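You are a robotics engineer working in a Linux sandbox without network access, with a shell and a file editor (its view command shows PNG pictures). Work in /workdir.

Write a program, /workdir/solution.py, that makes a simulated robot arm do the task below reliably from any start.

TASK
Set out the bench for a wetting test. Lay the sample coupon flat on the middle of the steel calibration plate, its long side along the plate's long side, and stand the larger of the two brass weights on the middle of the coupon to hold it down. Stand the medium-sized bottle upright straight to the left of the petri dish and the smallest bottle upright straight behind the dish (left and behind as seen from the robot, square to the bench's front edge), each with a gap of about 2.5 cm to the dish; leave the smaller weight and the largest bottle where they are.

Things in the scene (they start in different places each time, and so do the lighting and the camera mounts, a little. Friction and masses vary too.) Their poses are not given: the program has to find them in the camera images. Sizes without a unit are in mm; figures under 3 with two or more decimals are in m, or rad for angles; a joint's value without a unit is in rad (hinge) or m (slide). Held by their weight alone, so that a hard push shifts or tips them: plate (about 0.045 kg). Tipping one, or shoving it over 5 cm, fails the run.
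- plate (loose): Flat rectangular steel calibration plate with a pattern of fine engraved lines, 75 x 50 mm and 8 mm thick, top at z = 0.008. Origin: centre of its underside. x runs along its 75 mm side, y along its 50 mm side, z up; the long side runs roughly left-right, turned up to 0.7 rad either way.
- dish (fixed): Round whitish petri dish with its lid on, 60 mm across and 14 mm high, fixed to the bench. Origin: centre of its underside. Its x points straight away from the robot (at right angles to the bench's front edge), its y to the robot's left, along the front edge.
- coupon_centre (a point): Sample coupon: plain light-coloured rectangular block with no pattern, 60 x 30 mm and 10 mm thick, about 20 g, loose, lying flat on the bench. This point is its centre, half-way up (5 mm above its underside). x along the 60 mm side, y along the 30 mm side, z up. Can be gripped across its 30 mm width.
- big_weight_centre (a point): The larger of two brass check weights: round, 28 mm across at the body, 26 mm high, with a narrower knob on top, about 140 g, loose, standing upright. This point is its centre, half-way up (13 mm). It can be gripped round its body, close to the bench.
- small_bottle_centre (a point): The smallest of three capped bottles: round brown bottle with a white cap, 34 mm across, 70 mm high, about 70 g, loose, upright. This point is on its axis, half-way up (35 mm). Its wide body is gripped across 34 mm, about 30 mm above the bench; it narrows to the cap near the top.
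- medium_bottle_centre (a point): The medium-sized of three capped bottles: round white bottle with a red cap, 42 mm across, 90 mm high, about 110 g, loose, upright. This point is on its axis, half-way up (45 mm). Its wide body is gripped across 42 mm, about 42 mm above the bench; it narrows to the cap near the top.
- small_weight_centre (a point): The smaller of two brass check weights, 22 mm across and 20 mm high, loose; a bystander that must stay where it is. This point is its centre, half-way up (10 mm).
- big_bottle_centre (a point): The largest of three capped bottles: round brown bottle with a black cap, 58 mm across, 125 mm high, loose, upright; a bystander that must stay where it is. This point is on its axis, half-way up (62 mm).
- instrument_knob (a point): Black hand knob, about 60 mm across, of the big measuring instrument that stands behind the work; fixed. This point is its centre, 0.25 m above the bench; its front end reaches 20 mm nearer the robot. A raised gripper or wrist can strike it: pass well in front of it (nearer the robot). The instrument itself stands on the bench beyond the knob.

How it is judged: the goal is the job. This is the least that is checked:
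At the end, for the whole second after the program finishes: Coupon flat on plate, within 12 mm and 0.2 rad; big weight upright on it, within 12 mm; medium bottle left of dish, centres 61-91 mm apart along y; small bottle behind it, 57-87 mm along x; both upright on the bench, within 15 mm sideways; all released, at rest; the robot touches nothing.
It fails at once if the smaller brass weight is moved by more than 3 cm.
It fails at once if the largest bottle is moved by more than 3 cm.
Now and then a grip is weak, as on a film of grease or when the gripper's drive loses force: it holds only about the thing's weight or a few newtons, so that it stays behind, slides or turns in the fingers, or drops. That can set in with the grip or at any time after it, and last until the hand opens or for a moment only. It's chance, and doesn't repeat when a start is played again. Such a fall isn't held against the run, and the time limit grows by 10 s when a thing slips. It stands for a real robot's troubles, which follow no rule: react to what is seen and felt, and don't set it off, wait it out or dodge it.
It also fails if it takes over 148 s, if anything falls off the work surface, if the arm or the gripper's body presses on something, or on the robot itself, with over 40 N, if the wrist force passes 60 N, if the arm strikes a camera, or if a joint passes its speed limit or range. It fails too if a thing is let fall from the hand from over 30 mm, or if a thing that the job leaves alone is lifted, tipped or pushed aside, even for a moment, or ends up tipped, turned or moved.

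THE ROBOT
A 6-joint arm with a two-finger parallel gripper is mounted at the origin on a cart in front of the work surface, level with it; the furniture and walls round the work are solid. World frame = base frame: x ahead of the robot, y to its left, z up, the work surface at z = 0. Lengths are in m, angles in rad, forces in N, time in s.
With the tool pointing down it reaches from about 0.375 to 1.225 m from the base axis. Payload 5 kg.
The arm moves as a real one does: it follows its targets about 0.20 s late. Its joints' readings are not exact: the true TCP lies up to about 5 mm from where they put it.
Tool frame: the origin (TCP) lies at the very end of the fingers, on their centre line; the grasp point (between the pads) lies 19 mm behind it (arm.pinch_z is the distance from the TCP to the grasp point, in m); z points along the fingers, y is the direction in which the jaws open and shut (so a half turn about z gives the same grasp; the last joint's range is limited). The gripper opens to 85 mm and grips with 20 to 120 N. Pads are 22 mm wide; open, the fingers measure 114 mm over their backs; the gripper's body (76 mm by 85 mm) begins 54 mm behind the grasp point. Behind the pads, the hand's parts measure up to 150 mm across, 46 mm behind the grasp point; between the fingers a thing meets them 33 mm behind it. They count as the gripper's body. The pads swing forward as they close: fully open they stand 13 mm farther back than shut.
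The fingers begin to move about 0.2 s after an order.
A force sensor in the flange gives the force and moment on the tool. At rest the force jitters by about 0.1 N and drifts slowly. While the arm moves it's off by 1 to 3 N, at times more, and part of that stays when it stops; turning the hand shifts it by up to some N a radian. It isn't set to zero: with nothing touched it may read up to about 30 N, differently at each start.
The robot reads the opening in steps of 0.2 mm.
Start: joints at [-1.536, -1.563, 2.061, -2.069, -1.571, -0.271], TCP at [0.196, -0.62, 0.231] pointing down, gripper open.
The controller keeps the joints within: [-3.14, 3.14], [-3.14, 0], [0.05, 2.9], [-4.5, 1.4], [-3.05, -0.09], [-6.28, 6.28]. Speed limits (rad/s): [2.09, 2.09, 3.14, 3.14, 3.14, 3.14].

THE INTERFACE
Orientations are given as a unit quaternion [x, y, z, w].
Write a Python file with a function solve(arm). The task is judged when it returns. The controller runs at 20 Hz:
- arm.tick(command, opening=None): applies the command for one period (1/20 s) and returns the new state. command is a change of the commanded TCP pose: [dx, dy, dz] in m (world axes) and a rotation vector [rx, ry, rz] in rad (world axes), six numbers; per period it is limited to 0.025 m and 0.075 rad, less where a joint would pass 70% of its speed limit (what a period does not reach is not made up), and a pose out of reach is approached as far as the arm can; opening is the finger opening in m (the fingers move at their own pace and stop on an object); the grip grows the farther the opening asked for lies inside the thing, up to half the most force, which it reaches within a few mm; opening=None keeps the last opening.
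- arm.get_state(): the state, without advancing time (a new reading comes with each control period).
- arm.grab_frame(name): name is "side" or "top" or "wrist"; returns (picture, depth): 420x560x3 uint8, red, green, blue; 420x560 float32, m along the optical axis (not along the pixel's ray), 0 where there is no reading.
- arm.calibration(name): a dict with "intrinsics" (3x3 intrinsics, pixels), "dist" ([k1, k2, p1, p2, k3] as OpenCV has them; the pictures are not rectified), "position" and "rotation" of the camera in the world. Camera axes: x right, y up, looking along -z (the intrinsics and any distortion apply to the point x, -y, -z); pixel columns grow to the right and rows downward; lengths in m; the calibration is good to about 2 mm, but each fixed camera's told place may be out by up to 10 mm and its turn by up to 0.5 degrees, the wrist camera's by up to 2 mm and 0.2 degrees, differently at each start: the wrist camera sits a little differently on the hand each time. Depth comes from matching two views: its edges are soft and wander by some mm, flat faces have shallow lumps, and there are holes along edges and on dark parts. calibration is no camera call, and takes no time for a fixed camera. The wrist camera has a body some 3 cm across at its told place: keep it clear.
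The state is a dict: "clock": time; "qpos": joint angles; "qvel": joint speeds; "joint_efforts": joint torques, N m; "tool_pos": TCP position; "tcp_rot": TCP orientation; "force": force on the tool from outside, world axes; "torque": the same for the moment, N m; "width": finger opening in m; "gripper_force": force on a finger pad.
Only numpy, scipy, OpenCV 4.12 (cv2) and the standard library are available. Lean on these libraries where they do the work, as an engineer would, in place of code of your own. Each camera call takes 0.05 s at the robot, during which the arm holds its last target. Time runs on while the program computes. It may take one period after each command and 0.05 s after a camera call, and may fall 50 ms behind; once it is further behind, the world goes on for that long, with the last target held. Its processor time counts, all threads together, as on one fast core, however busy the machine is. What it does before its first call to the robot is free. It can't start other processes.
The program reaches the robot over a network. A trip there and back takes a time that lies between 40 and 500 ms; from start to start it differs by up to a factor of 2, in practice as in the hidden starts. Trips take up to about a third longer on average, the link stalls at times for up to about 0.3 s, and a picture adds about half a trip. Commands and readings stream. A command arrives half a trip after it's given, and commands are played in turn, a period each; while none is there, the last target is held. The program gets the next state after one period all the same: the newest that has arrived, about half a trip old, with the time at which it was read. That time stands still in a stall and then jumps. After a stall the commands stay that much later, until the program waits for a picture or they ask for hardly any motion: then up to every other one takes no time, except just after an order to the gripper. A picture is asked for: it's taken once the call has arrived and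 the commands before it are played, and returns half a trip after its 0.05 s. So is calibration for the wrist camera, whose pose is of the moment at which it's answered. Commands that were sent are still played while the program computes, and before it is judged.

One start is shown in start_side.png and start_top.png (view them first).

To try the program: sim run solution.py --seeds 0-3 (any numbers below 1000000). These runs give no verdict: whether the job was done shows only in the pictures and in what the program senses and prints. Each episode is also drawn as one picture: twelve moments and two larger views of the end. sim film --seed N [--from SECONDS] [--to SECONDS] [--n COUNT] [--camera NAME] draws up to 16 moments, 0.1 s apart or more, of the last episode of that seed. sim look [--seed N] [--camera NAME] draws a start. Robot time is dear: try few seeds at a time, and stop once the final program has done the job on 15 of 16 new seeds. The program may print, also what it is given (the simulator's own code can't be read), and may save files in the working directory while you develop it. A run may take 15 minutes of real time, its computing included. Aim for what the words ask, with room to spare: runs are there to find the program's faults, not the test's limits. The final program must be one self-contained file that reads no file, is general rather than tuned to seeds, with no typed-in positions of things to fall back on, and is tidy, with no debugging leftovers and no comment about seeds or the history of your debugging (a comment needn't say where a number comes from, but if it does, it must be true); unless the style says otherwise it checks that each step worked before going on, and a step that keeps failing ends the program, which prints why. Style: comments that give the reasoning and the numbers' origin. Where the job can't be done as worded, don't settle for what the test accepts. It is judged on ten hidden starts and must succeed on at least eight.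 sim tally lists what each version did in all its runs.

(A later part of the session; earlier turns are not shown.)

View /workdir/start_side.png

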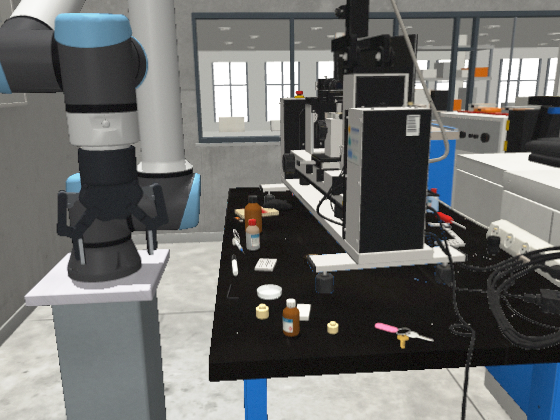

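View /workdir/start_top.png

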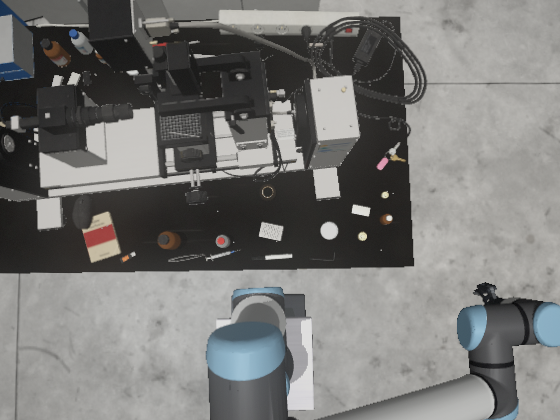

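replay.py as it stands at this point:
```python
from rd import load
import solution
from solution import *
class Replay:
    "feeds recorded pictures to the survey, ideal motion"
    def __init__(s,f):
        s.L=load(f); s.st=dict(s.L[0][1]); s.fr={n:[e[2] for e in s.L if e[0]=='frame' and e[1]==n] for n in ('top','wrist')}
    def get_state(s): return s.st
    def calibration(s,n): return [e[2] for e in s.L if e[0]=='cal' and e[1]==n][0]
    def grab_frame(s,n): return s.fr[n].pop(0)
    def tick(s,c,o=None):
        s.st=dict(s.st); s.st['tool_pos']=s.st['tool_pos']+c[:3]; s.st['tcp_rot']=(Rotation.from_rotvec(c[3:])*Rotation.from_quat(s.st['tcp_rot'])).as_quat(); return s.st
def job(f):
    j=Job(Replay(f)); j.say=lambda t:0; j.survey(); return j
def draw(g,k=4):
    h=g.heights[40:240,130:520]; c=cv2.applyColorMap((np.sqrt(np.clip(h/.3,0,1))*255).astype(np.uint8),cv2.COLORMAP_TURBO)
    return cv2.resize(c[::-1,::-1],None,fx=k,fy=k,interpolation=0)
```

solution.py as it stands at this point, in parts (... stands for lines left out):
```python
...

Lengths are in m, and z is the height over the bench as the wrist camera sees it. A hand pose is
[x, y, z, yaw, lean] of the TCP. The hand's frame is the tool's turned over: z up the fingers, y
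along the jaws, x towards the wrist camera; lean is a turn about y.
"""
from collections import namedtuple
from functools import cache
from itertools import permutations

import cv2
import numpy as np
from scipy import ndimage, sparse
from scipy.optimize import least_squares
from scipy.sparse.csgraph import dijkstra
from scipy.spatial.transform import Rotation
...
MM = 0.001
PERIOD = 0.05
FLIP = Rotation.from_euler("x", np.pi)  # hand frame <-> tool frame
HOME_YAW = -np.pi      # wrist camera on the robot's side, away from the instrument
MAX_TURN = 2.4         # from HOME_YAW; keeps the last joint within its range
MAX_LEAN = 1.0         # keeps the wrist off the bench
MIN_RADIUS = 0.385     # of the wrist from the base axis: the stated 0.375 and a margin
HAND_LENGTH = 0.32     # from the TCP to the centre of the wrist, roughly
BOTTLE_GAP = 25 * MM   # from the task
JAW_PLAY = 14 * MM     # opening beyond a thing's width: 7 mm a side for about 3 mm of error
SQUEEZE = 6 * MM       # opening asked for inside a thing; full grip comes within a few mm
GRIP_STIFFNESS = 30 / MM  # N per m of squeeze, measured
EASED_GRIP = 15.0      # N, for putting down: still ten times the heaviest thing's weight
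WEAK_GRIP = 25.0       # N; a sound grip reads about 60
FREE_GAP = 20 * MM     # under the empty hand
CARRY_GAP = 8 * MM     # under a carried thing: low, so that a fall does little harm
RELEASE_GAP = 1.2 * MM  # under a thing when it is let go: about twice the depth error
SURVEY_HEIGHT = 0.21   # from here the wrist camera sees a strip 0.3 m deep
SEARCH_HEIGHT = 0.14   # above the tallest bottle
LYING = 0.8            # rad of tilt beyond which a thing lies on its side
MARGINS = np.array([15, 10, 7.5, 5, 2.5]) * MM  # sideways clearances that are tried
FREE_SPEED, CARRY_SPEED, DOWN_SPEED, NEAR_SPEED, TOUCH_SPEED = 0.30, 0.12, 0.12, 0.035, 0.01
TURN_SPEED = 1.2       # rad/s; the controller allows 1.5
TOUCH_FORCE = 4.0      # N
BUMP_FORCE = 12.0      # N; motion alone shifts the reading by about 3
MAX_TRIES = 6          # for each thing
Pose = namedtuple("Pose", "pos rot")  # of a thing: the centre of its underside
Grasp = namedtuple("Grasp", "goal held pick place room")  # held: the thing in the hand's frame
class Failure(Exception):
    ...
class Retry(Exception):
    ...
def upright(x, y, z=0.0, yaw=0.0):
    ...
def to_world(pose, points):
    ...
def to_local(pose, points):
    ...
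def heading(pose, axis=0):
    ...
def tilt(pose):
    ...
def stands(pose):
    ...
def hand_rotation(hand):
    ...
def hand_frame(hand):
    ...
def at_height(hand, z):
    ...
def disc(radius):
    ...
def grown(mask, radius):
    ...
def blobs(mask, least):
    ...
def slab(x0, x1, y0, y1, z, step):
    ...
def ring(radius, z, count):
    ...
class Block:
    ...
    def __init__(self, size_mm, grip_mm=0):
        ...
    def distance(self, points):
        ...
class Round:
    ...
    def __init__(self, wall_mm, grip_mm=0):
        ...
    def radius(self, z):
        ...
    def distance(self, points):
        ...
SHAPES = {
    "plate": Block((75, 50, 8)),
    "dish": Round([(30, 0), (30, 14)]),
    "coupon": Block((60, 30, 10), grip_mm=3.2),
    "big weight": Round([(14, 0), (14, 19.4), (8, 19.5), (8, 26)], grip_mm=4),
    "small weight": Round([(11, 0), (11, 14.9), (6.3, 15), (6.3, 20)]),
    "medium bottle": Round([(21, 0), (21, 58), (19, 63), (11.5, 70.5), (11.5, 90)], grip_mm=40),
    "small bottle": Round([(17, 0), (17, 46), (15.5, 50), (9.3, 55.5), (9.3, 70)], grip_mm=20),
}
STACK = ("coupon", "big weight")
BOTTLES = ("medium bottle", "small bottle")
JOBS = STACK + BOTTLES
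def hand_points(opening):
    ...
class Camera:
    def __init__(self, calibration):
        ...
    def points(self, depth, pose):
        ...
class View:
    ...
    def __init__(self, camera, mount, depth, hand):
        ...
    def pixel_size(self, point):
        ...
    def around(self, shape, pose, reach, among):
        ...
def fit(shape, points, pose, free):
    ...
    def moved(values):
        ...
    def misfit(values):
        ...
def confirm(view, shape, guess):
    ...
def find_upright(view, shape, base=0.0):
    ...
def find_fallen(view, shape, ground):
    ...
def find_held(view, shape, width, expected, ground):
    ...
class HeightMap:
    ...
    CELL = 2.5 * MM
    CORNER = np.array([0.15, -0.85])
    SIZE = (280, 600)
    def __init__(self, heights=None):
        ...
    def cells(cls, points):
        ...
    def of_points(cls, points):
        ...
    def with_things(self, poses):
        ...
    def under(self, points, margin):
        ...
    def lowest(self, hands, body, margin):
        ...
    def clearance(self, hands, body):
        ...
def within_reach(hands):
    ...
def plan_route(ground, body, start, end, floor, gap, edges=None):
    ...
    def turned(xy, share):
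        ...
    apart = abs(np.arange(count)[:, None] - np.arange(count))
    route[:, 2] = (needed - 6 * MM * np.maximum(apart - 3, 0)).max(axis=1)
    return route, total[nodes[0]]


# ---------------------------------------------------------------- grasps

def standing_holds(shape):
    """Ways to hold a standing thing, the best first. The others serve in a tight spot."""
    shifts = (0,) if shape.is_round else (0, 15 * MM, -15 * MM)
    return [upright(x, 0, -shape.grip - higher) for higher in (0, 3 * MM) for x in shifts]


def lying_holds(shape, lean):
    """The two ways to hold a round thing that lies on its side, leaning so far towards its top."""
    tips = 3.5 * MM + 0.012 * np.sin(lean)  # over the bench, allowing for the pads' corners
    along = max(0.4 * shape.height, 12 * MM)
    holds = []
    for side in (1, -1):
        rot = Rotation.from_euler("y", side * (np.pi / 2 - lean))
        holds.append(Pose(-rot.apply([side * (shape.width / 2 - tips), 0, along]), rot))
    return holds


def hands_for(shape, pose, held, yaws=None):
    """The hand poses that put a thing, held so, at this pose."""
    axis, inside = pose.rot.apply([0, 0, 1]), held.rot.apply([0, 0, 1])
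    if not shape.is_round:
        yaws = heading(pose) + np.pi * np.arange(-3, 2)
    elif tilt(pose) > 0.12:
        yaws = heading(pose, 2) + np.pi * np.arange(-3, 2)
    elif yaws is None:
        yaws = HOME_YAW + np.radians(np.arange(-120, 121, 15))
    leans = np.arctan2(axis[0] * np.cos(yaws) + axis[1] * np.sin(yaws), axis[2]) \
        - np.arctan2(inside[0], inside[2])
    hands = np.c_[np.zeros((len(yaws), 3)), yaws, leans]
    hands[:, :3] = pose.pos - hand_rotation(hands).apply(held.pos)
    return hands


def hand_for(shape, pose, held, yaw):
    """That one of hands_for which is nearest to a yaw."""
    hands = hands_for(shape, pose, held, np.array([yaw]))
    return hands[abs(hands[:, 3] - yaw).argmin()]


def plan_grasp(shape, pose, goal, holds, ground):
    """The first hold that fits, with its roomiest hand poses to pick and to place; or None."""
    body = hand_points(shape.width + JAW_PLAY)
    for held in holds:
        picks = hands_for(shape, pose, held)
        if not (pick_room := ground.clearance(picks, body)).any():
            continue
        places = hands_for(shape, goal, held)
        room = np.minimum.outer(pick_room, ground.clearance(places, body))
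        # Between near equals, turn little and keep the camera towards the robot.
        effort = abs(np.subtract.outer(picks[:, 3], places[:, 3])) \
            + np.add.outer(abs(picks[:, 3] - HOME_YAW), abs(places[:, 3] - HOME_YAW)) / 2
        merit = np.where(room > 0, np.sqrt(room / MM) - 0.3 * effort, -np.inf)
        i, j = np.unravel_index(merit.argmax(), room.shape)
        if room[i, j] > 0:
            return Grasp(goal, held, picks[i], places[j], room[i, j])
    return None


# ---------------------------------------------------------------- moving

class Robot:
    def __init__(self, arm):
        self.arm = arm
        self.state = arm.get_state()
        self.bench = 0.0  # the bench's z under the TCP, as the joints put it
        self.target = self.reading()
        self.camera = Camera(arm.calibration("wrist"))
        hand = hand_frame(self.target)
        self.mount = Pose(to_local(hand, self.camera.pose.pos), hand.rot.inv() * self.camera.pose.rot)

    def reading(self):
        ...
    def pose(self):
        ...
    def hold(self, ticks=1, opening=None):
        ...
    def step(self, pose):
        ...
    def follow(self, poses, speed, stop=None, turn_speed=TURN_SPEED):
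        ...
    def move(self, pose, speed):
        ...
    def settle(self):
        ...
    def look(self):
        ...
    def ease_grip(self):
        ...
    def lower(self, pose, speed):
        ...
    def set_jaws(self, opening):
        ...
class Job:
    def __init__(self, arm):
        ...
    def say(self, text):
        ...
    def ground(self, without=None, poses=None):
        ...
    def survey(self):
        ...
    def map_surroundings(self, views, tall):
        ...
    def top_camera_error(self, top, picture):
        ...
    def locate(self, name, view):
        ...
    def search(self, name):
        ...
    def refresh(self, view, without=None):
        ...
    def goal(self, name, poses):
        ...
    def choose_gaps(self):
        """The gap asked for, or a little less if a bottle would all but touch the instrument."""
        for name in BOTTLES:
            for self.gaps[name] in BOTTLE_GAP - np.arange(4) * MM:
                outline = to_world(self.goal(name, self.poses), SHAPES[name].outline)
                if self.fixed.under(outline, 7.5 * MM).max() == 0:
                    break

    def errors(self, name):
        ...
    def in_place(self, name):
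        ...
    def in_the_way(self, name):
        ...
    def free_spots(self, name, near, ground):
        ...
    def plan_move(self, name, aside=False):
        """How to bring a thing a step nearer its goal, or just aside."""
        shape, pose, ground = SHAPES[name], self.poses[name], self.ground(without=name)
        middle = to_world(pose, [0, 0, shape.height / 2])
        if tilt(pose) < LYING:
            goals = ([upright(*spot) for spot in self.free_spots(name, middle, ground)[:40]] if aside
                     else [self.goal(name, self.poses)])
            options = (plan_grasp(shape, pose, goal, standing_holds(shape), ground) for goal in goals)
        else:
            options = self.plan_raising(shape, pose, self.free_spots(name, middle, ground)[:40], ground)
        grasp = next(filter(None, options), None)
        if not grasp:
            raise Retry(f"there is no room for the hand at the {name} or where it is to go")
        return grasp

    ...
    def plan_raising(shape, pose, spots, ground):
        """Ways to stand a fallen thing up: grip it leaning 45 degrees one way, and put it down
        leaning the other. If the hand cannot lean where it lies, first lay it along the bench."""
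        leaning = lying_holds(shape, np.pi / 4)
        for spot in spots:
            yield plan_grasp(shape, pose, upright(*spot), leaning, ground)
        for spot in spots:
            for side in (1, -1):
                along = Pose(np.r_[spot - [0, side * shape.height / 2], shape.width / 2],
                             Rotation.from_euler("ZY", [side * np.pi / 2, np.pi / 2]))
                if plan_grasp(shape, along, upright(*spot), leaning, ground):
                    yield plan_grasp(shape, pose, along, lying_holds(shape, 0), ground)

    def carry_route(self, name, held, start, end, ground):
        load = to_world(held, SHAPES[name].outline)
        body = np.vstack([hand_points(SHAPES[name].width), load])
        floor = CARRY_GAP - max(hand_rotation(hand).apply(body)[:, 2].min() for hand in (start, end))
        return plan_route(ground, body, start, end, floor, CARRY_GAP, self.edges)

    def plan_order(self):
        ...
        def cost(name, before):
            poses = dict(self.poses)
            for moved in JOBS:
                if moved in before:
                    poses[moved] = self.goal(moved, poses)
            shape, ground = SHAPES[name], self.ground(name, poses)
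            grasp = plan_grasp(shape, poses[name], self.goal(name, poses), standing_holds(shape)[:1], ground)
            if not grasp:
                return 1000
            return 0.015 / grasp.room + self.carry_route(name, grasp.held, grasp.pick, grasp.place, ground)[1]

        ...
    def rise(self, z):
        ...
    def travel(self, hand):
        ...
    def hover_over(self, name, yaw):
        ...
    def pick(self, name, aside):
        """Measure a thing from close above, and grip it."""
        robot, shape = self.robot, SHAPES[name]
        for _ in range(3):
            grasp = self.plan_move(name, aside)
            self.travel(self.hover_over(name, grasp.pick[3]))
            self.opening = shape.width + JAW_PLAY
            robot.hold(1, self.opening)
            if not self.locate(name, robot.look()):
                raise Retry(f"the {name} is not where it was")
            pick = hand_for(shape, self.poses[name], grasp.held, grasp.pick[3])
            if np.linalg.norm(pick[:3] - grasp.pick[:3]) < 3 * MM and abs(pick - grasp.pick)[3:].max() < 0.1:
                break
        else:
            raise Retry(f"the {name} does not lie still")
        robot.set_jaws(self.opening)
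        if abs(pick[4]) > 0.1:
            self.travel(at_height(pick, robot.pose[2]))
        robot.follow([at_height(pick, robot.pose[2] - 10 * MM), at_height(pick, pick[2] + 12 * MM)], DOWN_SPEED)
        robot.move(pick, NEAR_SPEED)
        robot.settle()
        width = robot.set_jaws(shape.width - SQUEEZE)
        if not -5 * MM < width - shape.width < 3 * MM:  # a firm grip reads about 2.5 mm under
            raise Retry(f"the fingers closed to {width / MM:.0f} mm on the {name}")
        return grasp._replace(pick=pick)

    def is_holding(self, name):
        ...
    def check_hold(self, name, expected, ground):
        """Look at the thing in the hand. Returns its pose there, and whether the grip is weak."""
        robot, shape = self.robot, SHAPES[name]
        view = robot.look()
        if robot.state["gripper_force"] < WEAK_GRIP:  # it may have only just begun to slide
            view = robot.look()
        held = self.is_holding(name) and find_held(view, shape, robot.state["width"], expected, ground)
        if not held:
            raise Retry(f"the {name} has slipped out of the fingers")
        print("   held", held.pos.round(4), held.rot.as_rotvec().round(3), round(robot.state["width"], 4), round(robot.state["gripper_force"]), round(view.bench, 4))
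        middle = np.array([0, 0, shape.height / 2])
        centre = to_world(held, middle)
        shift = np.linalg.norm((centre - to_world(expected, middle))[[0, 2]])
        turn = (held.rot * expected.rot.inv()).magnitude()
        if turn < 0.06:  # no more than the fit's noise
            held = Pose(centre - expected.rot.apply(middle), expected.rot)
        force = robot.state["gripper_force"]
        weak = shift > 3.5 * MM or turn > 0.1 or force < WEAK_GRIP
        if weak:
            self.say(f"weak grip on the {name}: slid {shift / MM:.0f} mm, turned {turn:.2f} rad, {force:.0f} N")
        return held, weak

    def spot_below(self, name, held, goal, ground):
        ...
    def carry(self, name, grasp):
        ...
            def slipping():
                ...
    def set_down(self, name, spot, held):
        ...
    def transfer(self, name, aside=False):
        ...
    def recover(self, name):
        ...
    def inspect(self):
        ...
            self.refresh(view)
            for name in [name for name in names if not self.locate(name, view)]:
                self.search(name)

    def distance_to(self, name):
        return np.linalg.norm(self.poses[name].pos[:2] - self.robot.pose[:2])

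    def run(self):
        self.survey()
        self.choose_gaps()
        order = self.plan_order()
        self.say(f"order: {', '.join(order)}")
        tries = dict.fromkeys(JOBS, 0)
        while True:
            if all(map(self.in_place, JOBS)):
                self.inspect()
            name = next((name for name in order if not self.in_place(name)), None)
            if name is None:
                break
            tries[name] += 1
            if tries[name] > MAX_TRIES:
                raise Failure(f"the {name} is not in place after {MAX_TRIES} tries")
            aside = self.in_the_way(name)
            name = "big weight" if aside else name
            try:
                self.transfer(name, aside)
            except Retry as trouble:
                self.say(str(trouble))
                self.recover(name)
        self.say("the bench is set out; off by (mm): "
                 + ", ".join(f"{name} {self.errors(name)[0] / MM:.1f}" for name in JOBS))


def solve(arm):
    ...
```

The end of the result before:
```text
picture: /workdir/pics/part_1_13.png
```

```bash
cd /workdir; python3 - <<'E'
s=open('solution.py').read()
def rep(a,b,n=1):
    global s
    assert s.count(a)==n,(a,s.count(a)); s=s.replace(a,b)
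a=s.index("def standing_holds"); b=s.index("def hands_for")
s=s[:a]+'''def standing_holds(shape):
    """Ways to hold a standing thing, the best first. The others serve in a tight spot."""
    shifts = (0,) if shape.is_round else (0, 15 * MM, -15 * MM)
    return [upright(x, 0, -shape.grip - higher)
            for higher in np.arange(0, min(shape.height / 3, 7 * MM), 3 * MM) for x in shifts]


def lying_holds(shape, leans):
    """Ways to hold a round thing that lies on its side, with the hand leaning towards its top."""
    holds = []
    for lean, share, side in product(leans, (0.4, 0.2), (1, -1)):
        tips = 3.5 * MM + 12 * MM * abs(np.sin(lean))  # over the bench, for the pads' corners
        along = max(share * shape.height, 12 * MM)     # so that these clear it when it stands, too
        rot = Rotation.from_euler("y", side * (np.pi / 2 - lean))
        holds.append(Pose(-rot.apply([side * (shape.width / 2 - tips), 0, along]), rot))
    return holds


'''+s[b:]
rep("import permutations","import permutations, product")
a=s.index("def plan_grasp"); b=s.index("# ---------------------------------------------------------------- moving")
s=s[:a]+'''def plan_grasp(shape, pose, goal, holds, ground):
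    """The first hold with fair room, or else the roomiest, and its hand poses; None if none fits."""
    corners = to_world(goal, shape.outline)
    if ground.under(corners, 0).max() > corners[:, 2].min() + 2 * MM:
        return None  # something lies on the goal
    body = hand_points(shape.width + JAW_PLAY)
    best = None
    for held in holds:
        picks = hands_for(shape, pose, held)
        if not (pick_room := ground.clearance(picks, body)).any():
            continue
        places = hands_for(shape, goal, held)
        room = np.minimum.outer(pick_room, ground.clearance(places, body))
        # Between near equals, turn little and keep the camera towards the robot.
        effort = abs(np.subtract.outer(picks[:, 3], places[:, 3])) \\
            + np.add.outer(abs(picks[:, 3] - HOME_YAW), abs(places[:, 3] - HOME_YAW)) / 2
        merit = np.where(room > 0, np.sqrt(room / MM) - 0.3 * effort, -np.inf)
        i, j = np.unravel_index(merit.argmax(), room.shape)
        if room[i, j] > (best.room if best else 0):
            best = Grasp(goal, held, picks[i], places[j], room[i, j])
        if best and best.room > 4 * MM:
            break
    return best


'''+s[b:]
rep('''        """How to bring a thing a step nearer its goal, or just aside."""''','''        """How to bring a thing a step nearer its goal, or just aside; None if there is no room."""''')
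rep('''        grasp = next(filter(None, options), None)
        if not grasp:
            raise Retry(f"there is no room for the hand at the {name} or where it is to go")
        return grasp
''','''        return next(filter(None, options), None)
''')
a=s.index("        leaning = lying_holds"); b=s.index("    def carry_route")
s=s[:a]+'''        def can_pick(held):
            return ground.clearance(hands_for(shape, pose, held), hand_points(shape.width + JAW_PLAY)).any()

        leaning = lying_holds(shape, [np.pi / 4])
        if holds := list(filter(can_pick, leaning)):
            for spot in spots:
                yield plan_grasp(shape, pose, upright(*spot), holds, ground)
        if holds := list(filter(can_pick, lying_holds(shape, [0, 0.4, -0.4]))):
            for spot, side in product(spots, (1, -1)):
                along = Pose(np.r_[spot - [0, side * shape.height / 2], shape.width / 2],
                             Rotation.from_euler("ZY", [side * np.pi / 2, np.pi / 2]))
                raising = plan_grasp(shape, along, upright(*spot), leaning[:2], ground)
                if raising and raising.room > 7 * MM:
                    yield plan_grasp(shape, pose, along, holds, ground)

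'''+s[b:]
rep('''            grasp = self.plan_move(name, aside)
''','''            if not (grasp := self.plan_move(name, aside)):
                raise Retry(f"there is no room for the hand at the {name}")
''')
rep('''BOTTLE_GAP - np.arange(4) * MM''','''BOTTLE_GAP - np.arange(7) * MM''')
rep("self.fixed.under(outline, 7.5 * MM)","self.fixed.under(outline, 5 * MM)")
rep("standing_holds(shape)[:1], ground)","standing_holds(shape), ground)")
a=s.index("    def run(self):"); b=s.index('        self.say("the bench is set out')
s=s[:a]+'''    def next_move(self, order):
        """The first thing that is out of place and can be moved, and whether it only goes aside."""
        for name in order:
            if self.in_place(name) or (name == "big weight" and not self.in_place("coupon")):
                continue
            move = ("big weight", True) if self.in_the_way(name) else (name, False)
            if self.plan_move(*move):
                return move
        raise Failure("there is no room to move: " + ", ".join(n for n in order if not self.in_place(n)))

    def run(self):
        self.survey()
        self.choose_gaps()
        order = self.plan_order()
        self.say(f"order: {', '.join(order)}")
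        tries = dict.fromkeys(JOBS, 0)
        while not all(map(self.in_place, JOBS)):
            name, aside = self.next_move(order)
            tries[name] += 1
            if tries[name] > MAX_TRIES:
                raise Failure(f"the {name} is not in place after {MAX_TRIES} tries")
            try:
                self.transfer(name, aside)
            except Retry as trouble:
                self.say(str(trouble))
                self.recover(name)
            if all(map(self.in_place, JOBS)):
                self.inspect()
'''+s[b:]
rep('''        print("   held", held.pos.round(4), held.rot.as_rotvec().round(3), round(robot.state["width"], 4), round(robot.state["gripper_force"]), round(view.bench, 4))\n''','')
open('solution.py','w').write(s)
E
python3 - <<'E'
from replay import *
import time
j=job('d/r_19355.pkl'); j.choose_gaps()
for n in ('coupon','big weight','small bottle'): j.poses[n]=j.goal(n,j.poses)
j.poses['medium bottle']=Pose(np.array([.486,-.136,.021]),Rotation.from_euler('ZY',[-1.57,1.57]))
t=time.process_time();print(j.plan_move('medium bottle'),time.process_time()-t)
rng=np.random.default_rng(0)
for n in ('medium bottle','small bottle','big weight'):
    j=job('d/r_19355.pkl'); j.choose_gaps(); g=j.ground(n); ok=[];T=[]
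    while len(ok)<60:
        p=Pose(np.r_[rng.uniform(.39,.53),rng.uniform(-.42,.1),SHAPES[n].width/2],Rotation.from_euler('ZY',[rng.uniform(-3.14,3.14),np.pi/2]))
        if g.under(to_world(p,SHAPES[n].outline),0).max()>0: continue
        j.poses[n]=p; t=time.process_time(); r=j.plan_move(n); T.append(time.process_time()-t); ok.append(0 if not r else 1 if tilt(r.goal)>1 else 2)
    print(n,np.bincount(ok),max(T))
E
cat solution.py harness.txt > dev.py; sim run dev.py --seeds 20-27
```

```text
Grasp(goal=Pose(pos=array([ 0.44603583, -0.18599997,  0.021     ]), rot=Rotation.from_matrix(array([[ 0.00000000e+00, -1.00000000e+00,  2.22044605e-16],
                            [ 2.22044605e-16,  2.22044605e-16,  1.00000000e+00],
                            [-1.00000000e+00,  0.00000000e+00,  2.22044605e-16]]))), held=Pose(pos=array([-0.01158404, -0.        ,  0.01882396]), rot=Rotation.from_matrix(array([[-0.38941834,  0.        ,  0.92106099],
                            [ 0.        ,  1.        ,  0.        ],
                            [-0.92106099,  0.        , -0.38941834]]))), pick=array([ 0.48601434, -0.1540102 ,  0.00818736, -1.57      , -0.40079633]), place=array([ 0.44603583, -0.16799997,  0.00817302, -4.71238898, -0.4       ]), room=np.float64(0.01)) 0.14502345100000014
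medium bottle [14 34 12] 0.11346952099999985
small bottle [13 31 16] 0.12305548600000016
big weight [21 28 11] 0.1567948010000002
seed 20: ran (76.41 s, 0.92 s of it while the program computed)
  peaks (forces smoothed over 0.04 s; joint_speed as a share of its limit): {'wrist_N': 11.45, 'joint_speed': 0.4}
  printed:
    d/r_14487.pkl
       9.9 s  found plate [ 0.43  -0.255], dish [ 0.428 -0.044], coupon [ 0.519 -0.338], big weight [0.418 0.132], small weight [ 0.398 -0.341], medium bottle [ 0.549 -0.434], small bottle [ 0.468 -0.43 ]
       9.9 s  order: coupon, big weight, medium bottle, small bottle
      16.1 s  weak grip on the coupon: slid 1 mm, turned 0.00 rad, 5 N
      19.3 s  coupon put down 120.8 mm and 0.97 rad from its place
      23.4 s  carry coupon: room 0.01 yaw [-3.71  0.  ] [-4.7  0. ] z 0.011 0.019
      29.3 s  coupon put down 1.6 mm and 0.03 rad from its place
      35.8 s  carry big weight: room 0.015 yaw [-3.14 -0.  ] [-3.14 -0.  ] z 0.012 0.030
      43.8 s  big weight put down 1.9 mm and 0.00 rad from its place
      49.1 s  carry medium bottle: room 0.015 yaw [-3.14 -0.  ] [-3.14 -0.  ] z 0.048 0.056
      58.1 s  medium bottle put down 1.1 mm and 0.00 rad from its place
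      64.3 s  carry small bottle: room 0.015 yaw [-3.14 -0.  ] [-3.14 -0.  ] z 0.028 0.028
      71.9 s  small bottle put down 1.8 mm and 0.00 rad from its place
      75.0 s  the bench is set out; off by (mm): coupon 1.1, big weight 1.8, medium bottle 1.4, small bottle 1.0
seed 21: ran (68.08 s, 0.85 s of it while the program computed)
  peaks (forces smoothed over 0.04 s; joint_speed as a share of its limit): {'wrist_N': 12.87, 'joint_speed': 0.39}
  printed:
    d/r_12627.pkl
      10.4 s  found plate [ 0.439 -0.038], dish [ 0.434 -0.218], coupon [0.422 0.121], big weight [ 0.401 -0.326], small weight [ 0.518 -0.339], medium bottle [ 0.551 -0.415], small bottle [ 0.463 -0.422]
      10.4 s  order: coupon, big weight, small bottle, medium bottle
      17.5 s  carry coupon: room 0.005 yaw [-1.68 -0.  ] [-2.12 -0.  ] z 0.011 0.019
      23.8 s  coupon put down 1.0 mm and 0.00 rad from its place
      29.9 s  carry big weight: room 0.015 yaw [-3.14 -0.  ] [-3.14 -0.  ] z 0.012 0.030
      38.0 s  big weight put down 0.3 mm and 0.00 rad from its place
      43.9 s  carry small bottle: room 0.005 yaw [-3.14 -0.  ] [-3.14 -0.  ] z 0.028 0.028
      50.4 s  small bottle put down 1.6 mm and 0.00 rad from its place
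      55.9 s  carry medium bottle: room 0.015 yaw [-3.14 -0.  ] [-3.14 -0.  ] z 0.048 0.062
      63.8 s  medium bottle put down 0.9 mm and 0.00 rad from its place
      66.7 s  the bench is set out; off by (mm): coupon 1.1, big weight 0.3, medium bottle 1.0, small bottle 0.6
seed 22: ran (79.53 s, 0.79 s of it while the program computed)
  peaks (forces smoothed over 0.04 s; joint_speed as a share of its limit): {'wrist_N': 12.45, 'joint_speed': 0.39}
  printed:
    d/r_31305.pkl
      10.0 s  found plate [ 0.432 -0.218], dish [ 0.43  -0.055], coupon [ 0.508 -0.348], big weight [ 0.463 -0.419], small weight [0.421 0.131], medium bottle [ 0.401 -0.34 ], small bottle [ 0.556 -0.43 ]
      10.0 s  order: medium bottle, coupon, small bottle, big weight
      16.1 s  weak grip on the medium bottle: slid 7 mm, turned 0.00 rad, 10 N
      18.4 s  medium bottle put down 362.9 mm and 0.00 rad from its place
      22.4 s  weak grip on the medium bottle: slid 7 mm, turned 0.00 rad, 7 N
      24.6 s  medium bottle put down 362.9 mm and 0.00 rad from its place
      28.4 s  carry medium bottle: room 0.015 yaw [-3.14 -0.  ] [-3.14 -0.  ] z 0.048 0.056
      36.6 s  medium bottle put down 0.0 mm and 0.00 rad from its place
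      42.6 s  carry coupon: room 0.015 yaw [-3.21  0.  ] [-4.53  0.  ] z 0.011 0.019
      49.3 s  coupon put down 2.1 mm and 0.01 rad from its place
      55.2 s  carry small bottle: room 0.015 yaw [-3.14 -0.  ] [-3.14 -0.  ] z 0.028 0.028
      62.9 s  small bottle put down 0.2 mm and 0.00 rad from its place
      68.7 s  carry big weight: room 0.015 yaw [-3.14 -0.  ] [-3.14 -0.  ] z 0.012 0.030
      75.3 s  big weight put down 2.6 mm and 0.00 rad from its place
      78.2 s  the bench is set out; off by (mm): coupon 2.1, big weight 2.6, medium bottle 0.5, small bottle 0.1
seed 23: ran (68.13 s, 0.89 s of it while the program computed)
  peaks (forces smoothed over 0.04 s; joint_speed as a share of its limit): {'wrist_N': 11.71, 'joint_speed': 0.41}
  printed:
    d/r_21164.pkl
       9.9 s  found plate [ 0.438 -0.037], dish [ 0.436 -0.224], coupon [ 0.415 -0.334], big weight [ 0.52  -0.336], small weight [0.42  0.127], medium bottle [ 0.559 -0.428], small bottle [ 0.454 -0.419]
       9.9 s  order: coupon, small bottle, big weight, medium bottle
      16.6 s  carry coupon: room 0.015 yaw [-1.31  0.  ] [-2.1 -0. ] z 0.011 0.025
      23.8 s  coupon put down 1.9 mm and 0.00 rad from its place
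      29.7 s  carry small bottle: room 0.005 yaw [-3.14 -0.  ] [-3.14 -0.  ] z 0.028 0.028
      35.6 s  small bottle put down 1.5 mm and 0.00 rad from its place
      42.2 s  carry big weight: room 0.015 yaw [-3.4  0. ] [-3.4  0. ] z 0.012 0.030
      50.4 s  big weight put down 1.8 mm and 0.00 rad from its place
      56.3 s  carry medium bottle: room 0.015 yaw [-3.14 -0.  ] [-3.14 -0.  ] z 0.048 0.062
      64.1 s  medium bottle put down 0.5 mm and 0.00 rad from its place
      66.8 s  the bench is set out; off by (mm): coupon 1.4, big weight 1.6, medium bottle 0.6, small bottle 0.9
seed 24: ran (69.01 s, 0.71 s of it while the program computed)
  peaks (forces smoothed over 0.04 s; joint_speed as a share of its limit): {'wrist_N': 12.07, 'joint_speed': 0.43}
  printed:
    d/r_07872.pkl
       9.9 s  found plate [ 0.432 -0.237], dish [ 0.427 -0.048], coupon [ 0.546 -0.418], big weight [0.425 0.131], small weight [ 0.512 -0.335], medium bottle [ 0.404 -0.342], small bottle [ 0.468 -0.425]
       9.9 s  order: small bottle, coupon, big weight, medium bottle
      15.8 s  carry small bottle: room 0.015 yaw [-3.14 -0.  ] [-3.14 -0.  ] z 0.029 0.029
      23.9 s  small bottle put down 1.1 mm and 0.00 rad from its place
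      30.2 s  carry coupon: room 0.015 yaw [-1.8 -0. ] [-1.58 -0.  ] z 0.012 0.036
      36.7 s  coupon put down 1.7 mm and 0.01 rad from its place
      43.1 s  carry big weight: room 0.015 yaw [-3.14 -0.  ] [-3.14 -0.  ] z 0.013 0.031
      51.0 s  big weight put down 3.1 mm and 0.00 rad from its place
      56.0 s  carry medium bottle: room 0.015 yaw [-3.14 -0.  ] [-3.14 -0.  ] z 0.049 0.063
      64.5 s  medium bottle put down 0.3 mm and 0.00 rad from its place
      67.6 s  the bench is set out; off by (mm): coupon 1.6, big weight 2.7, medium bottle 0.7, small bottle 0.4
seed 25: ran (67.39 s, 0.94 s of it while the program computed)
  peaks (forces smoothed over 0.04 s; joint_speed as a share of its limit): {'wrist_N': 12.92, 'joint_speed': 0.39}
  printed:
    d/r_09120.pkl
       9.7 s  found plate [ 0.425 -0.064], dish [ 0.42  -0.251], coupon [ 0.417 -0.345], big weight [ 0.566 -0.434], small weight [ 0.506 -0.336], medium bottle [ 0.468 -0.427], small bottle [0.414 0.132]
       9.7 s  order: coupon, big weight, medium bottle, small bottle
      15.4 s  carry coupon: room 0.015 yaw [-3.6  0. ] [-4.9  0. ] z 0.012 0.026
      22.8 s  coupon put down 2.5 mm and 0.00 rad from its place
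      29.2 s  carry big weight: room 0.015 yaw [-3.14 -0.  ] [-3.14 -0.  ] z 0.013 0.040
      37.4 s  big weight put down 3.4 mm and 0.00 rad from its place
      43.2 s  carry medium bottle: room 0.015 yaw [-3.14 -0.  ] [-3.14 -0.  ] z 0.049 0.049
      50.1 s  medium bottle put down 0.3 mm and 0.00 rad from its place
      55.7 s  carry small bottle: room 0.015 yaw [-3.14 -0.  ] [-3.14 -0.  ] z 0.029 0.029
      63.3 s  small bottle put down 1.2 mm and 0.00 rad from its place
      66.0 s  the bench is set out; off by (mm): coupon 1.9, big weight 3.5, medium bottle 0.3, small bottle 0.3
seed 26: ran (84.28 s, 0.71 s of it while the program computed)
  peaks (forces smoothed over 0.04 s; joint_speed as a share of its limit): {'wrist_N': 11.66, 'joint_speed': 0.4}
  printed:
    d/r_12842.pkl
      10.2 s  found plate [ 0.434 -0.054], dish [ 0.441 -0.237], coupon [ 0.561 -0.432], big weight [0.414 0.127], small weight [ 0.42  -0.342], medium bottle [ 0.526 -0.334], small bottle [ 0.458 -0.424]
      10.2 s  order: small bottle, coupon, big weight, medium bottle
      16.4 s  weak grip on the small bottle: slid 8 mm, turned 0.00 rad, 2 N
      18.9 s  small bottle put down 194.7 mm and 0.00 rad from its place
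      23.1 s  weak grip on the small bottle: slid 5 mm, turned 0.00 rad, 59 N
      25.8 s  small bottle put down 196.3 mm and 0.00 rad from its place
      30.2 s  carry small bottle: room 0.005 yaw [-2.88 -0.  ] [-2.88 -0.  ] z 0.029 0.050
      36.9 s  small bottle put down 2.0 mm and 0.00 rad from its place
      44.4 s  carry coupon: room 0.015 yaw [-4.92  0.  ] [-4.46  0.  ] z 0.012 0.022
      54.0 s  coupon put down 2.3 mm and 0.00 rad from its place
      59.9 s  carry big weight: room 0.015 yaw [-3.14 -0.  ] [-3.14 -0.  ] z 0.012 0.030
      66.8 s  big weight put down 2.9 mm and 0.00 rad from its place
      72.7 s  carry medium bottle: room 0.015 yaw [-2.88 -0.  ] [-2.88 -0.  ] z 0.048 0.062
      79.9 s  medium bottle put down 0.8 mm and 0.00 rad from its place
      82.9 s  the bench is set out; off by (mm): coupon 2.4, big weight 2.9, medium bottle 1.7, small bottle 1.4
seed 27: ran (77.34 s, 0.61 s of it while the program computed)
  peaks (forces smoothed over 0.04 s; joint_speed as a share of its limit): {'wrist_N': 12.75, 'joint_speed': 0.42}
  printed:
    d/r_07320.pkl
      11.6 s  found plate [ 0.442 -0.225], dish [ 0.437 -0.049], coupon [ 0.404 -0.329], big weight [ 0.466 -0.437], small weight [ 0.569 -0.427], medium bottle [0.429 0.127], small bottle [ 0.524 -0.348]
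      11.6 s  order: coupon, small bottle, medium bottle, big weight
      17.8 s  the coupon has slipped out of the fingers
      24.1 s  carry coupon: room 0.015 yaw [-2.07 -0.  ] [-1.83 -0.  ] z 0.011 0.019
      29.5 s  coupon put down 1.2 mm and 0.02 rad from its place
      35.4 s  weak grip on the small bottle: slid 8 mm, turned 0.00 rad, 1 N
      37.7 s  small bottle put down 298.1 mm and 0.00 rad from its place
      41.8 s  carry small bottle: room 0.015 yaw [-3.14 -0.  ] [-3.14 -0.  ] z 0.029 0.037
      50.1 s  small bottle put down 0.9 mm and 0.00 rad from its place
      55.3 s  carry medium bottle: room 0.015 yaw [-3.14 -0.  ] [-3.14 -0.  ] z 0.048 0.048
      60.5 s  medium bottle put down 1.0 mm and 0.00 rad from its place
      66.8 s  carry big weight: room 0.015 yaw [-3.14 -0.  ] [-3.14 -0.  ] z 0.012 0.030
      73.1 s  big weight put down 2.0 mm and 0.00 rad from its place
      76.0 s  the bench is set out; off by (mm): coupon 0.8, big weight 2.1, medium bottle 0.5, small bottle 0.8
seed 20 drawn, picture: /workdir/pics/film_26_20.png
seed 21 drawn, picture: /workdir/pics/film_26_21.png
seed 22 drawn, picture: /workdir/pics/film_26_22.png
seed 23 drawn, picture: /workdir/pics/film_26_23.png
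seed 24 drawn, picture: /workdir/pics/film_26_24.png
seed 25 drawn, picture: /workdir/pics/film_26_25.png
seed 26 drawn, picture: /workdir/pics/film_26_26.png
seed 27 drawn, picture: /workdir/pics/film_26_27.png
8 run
```

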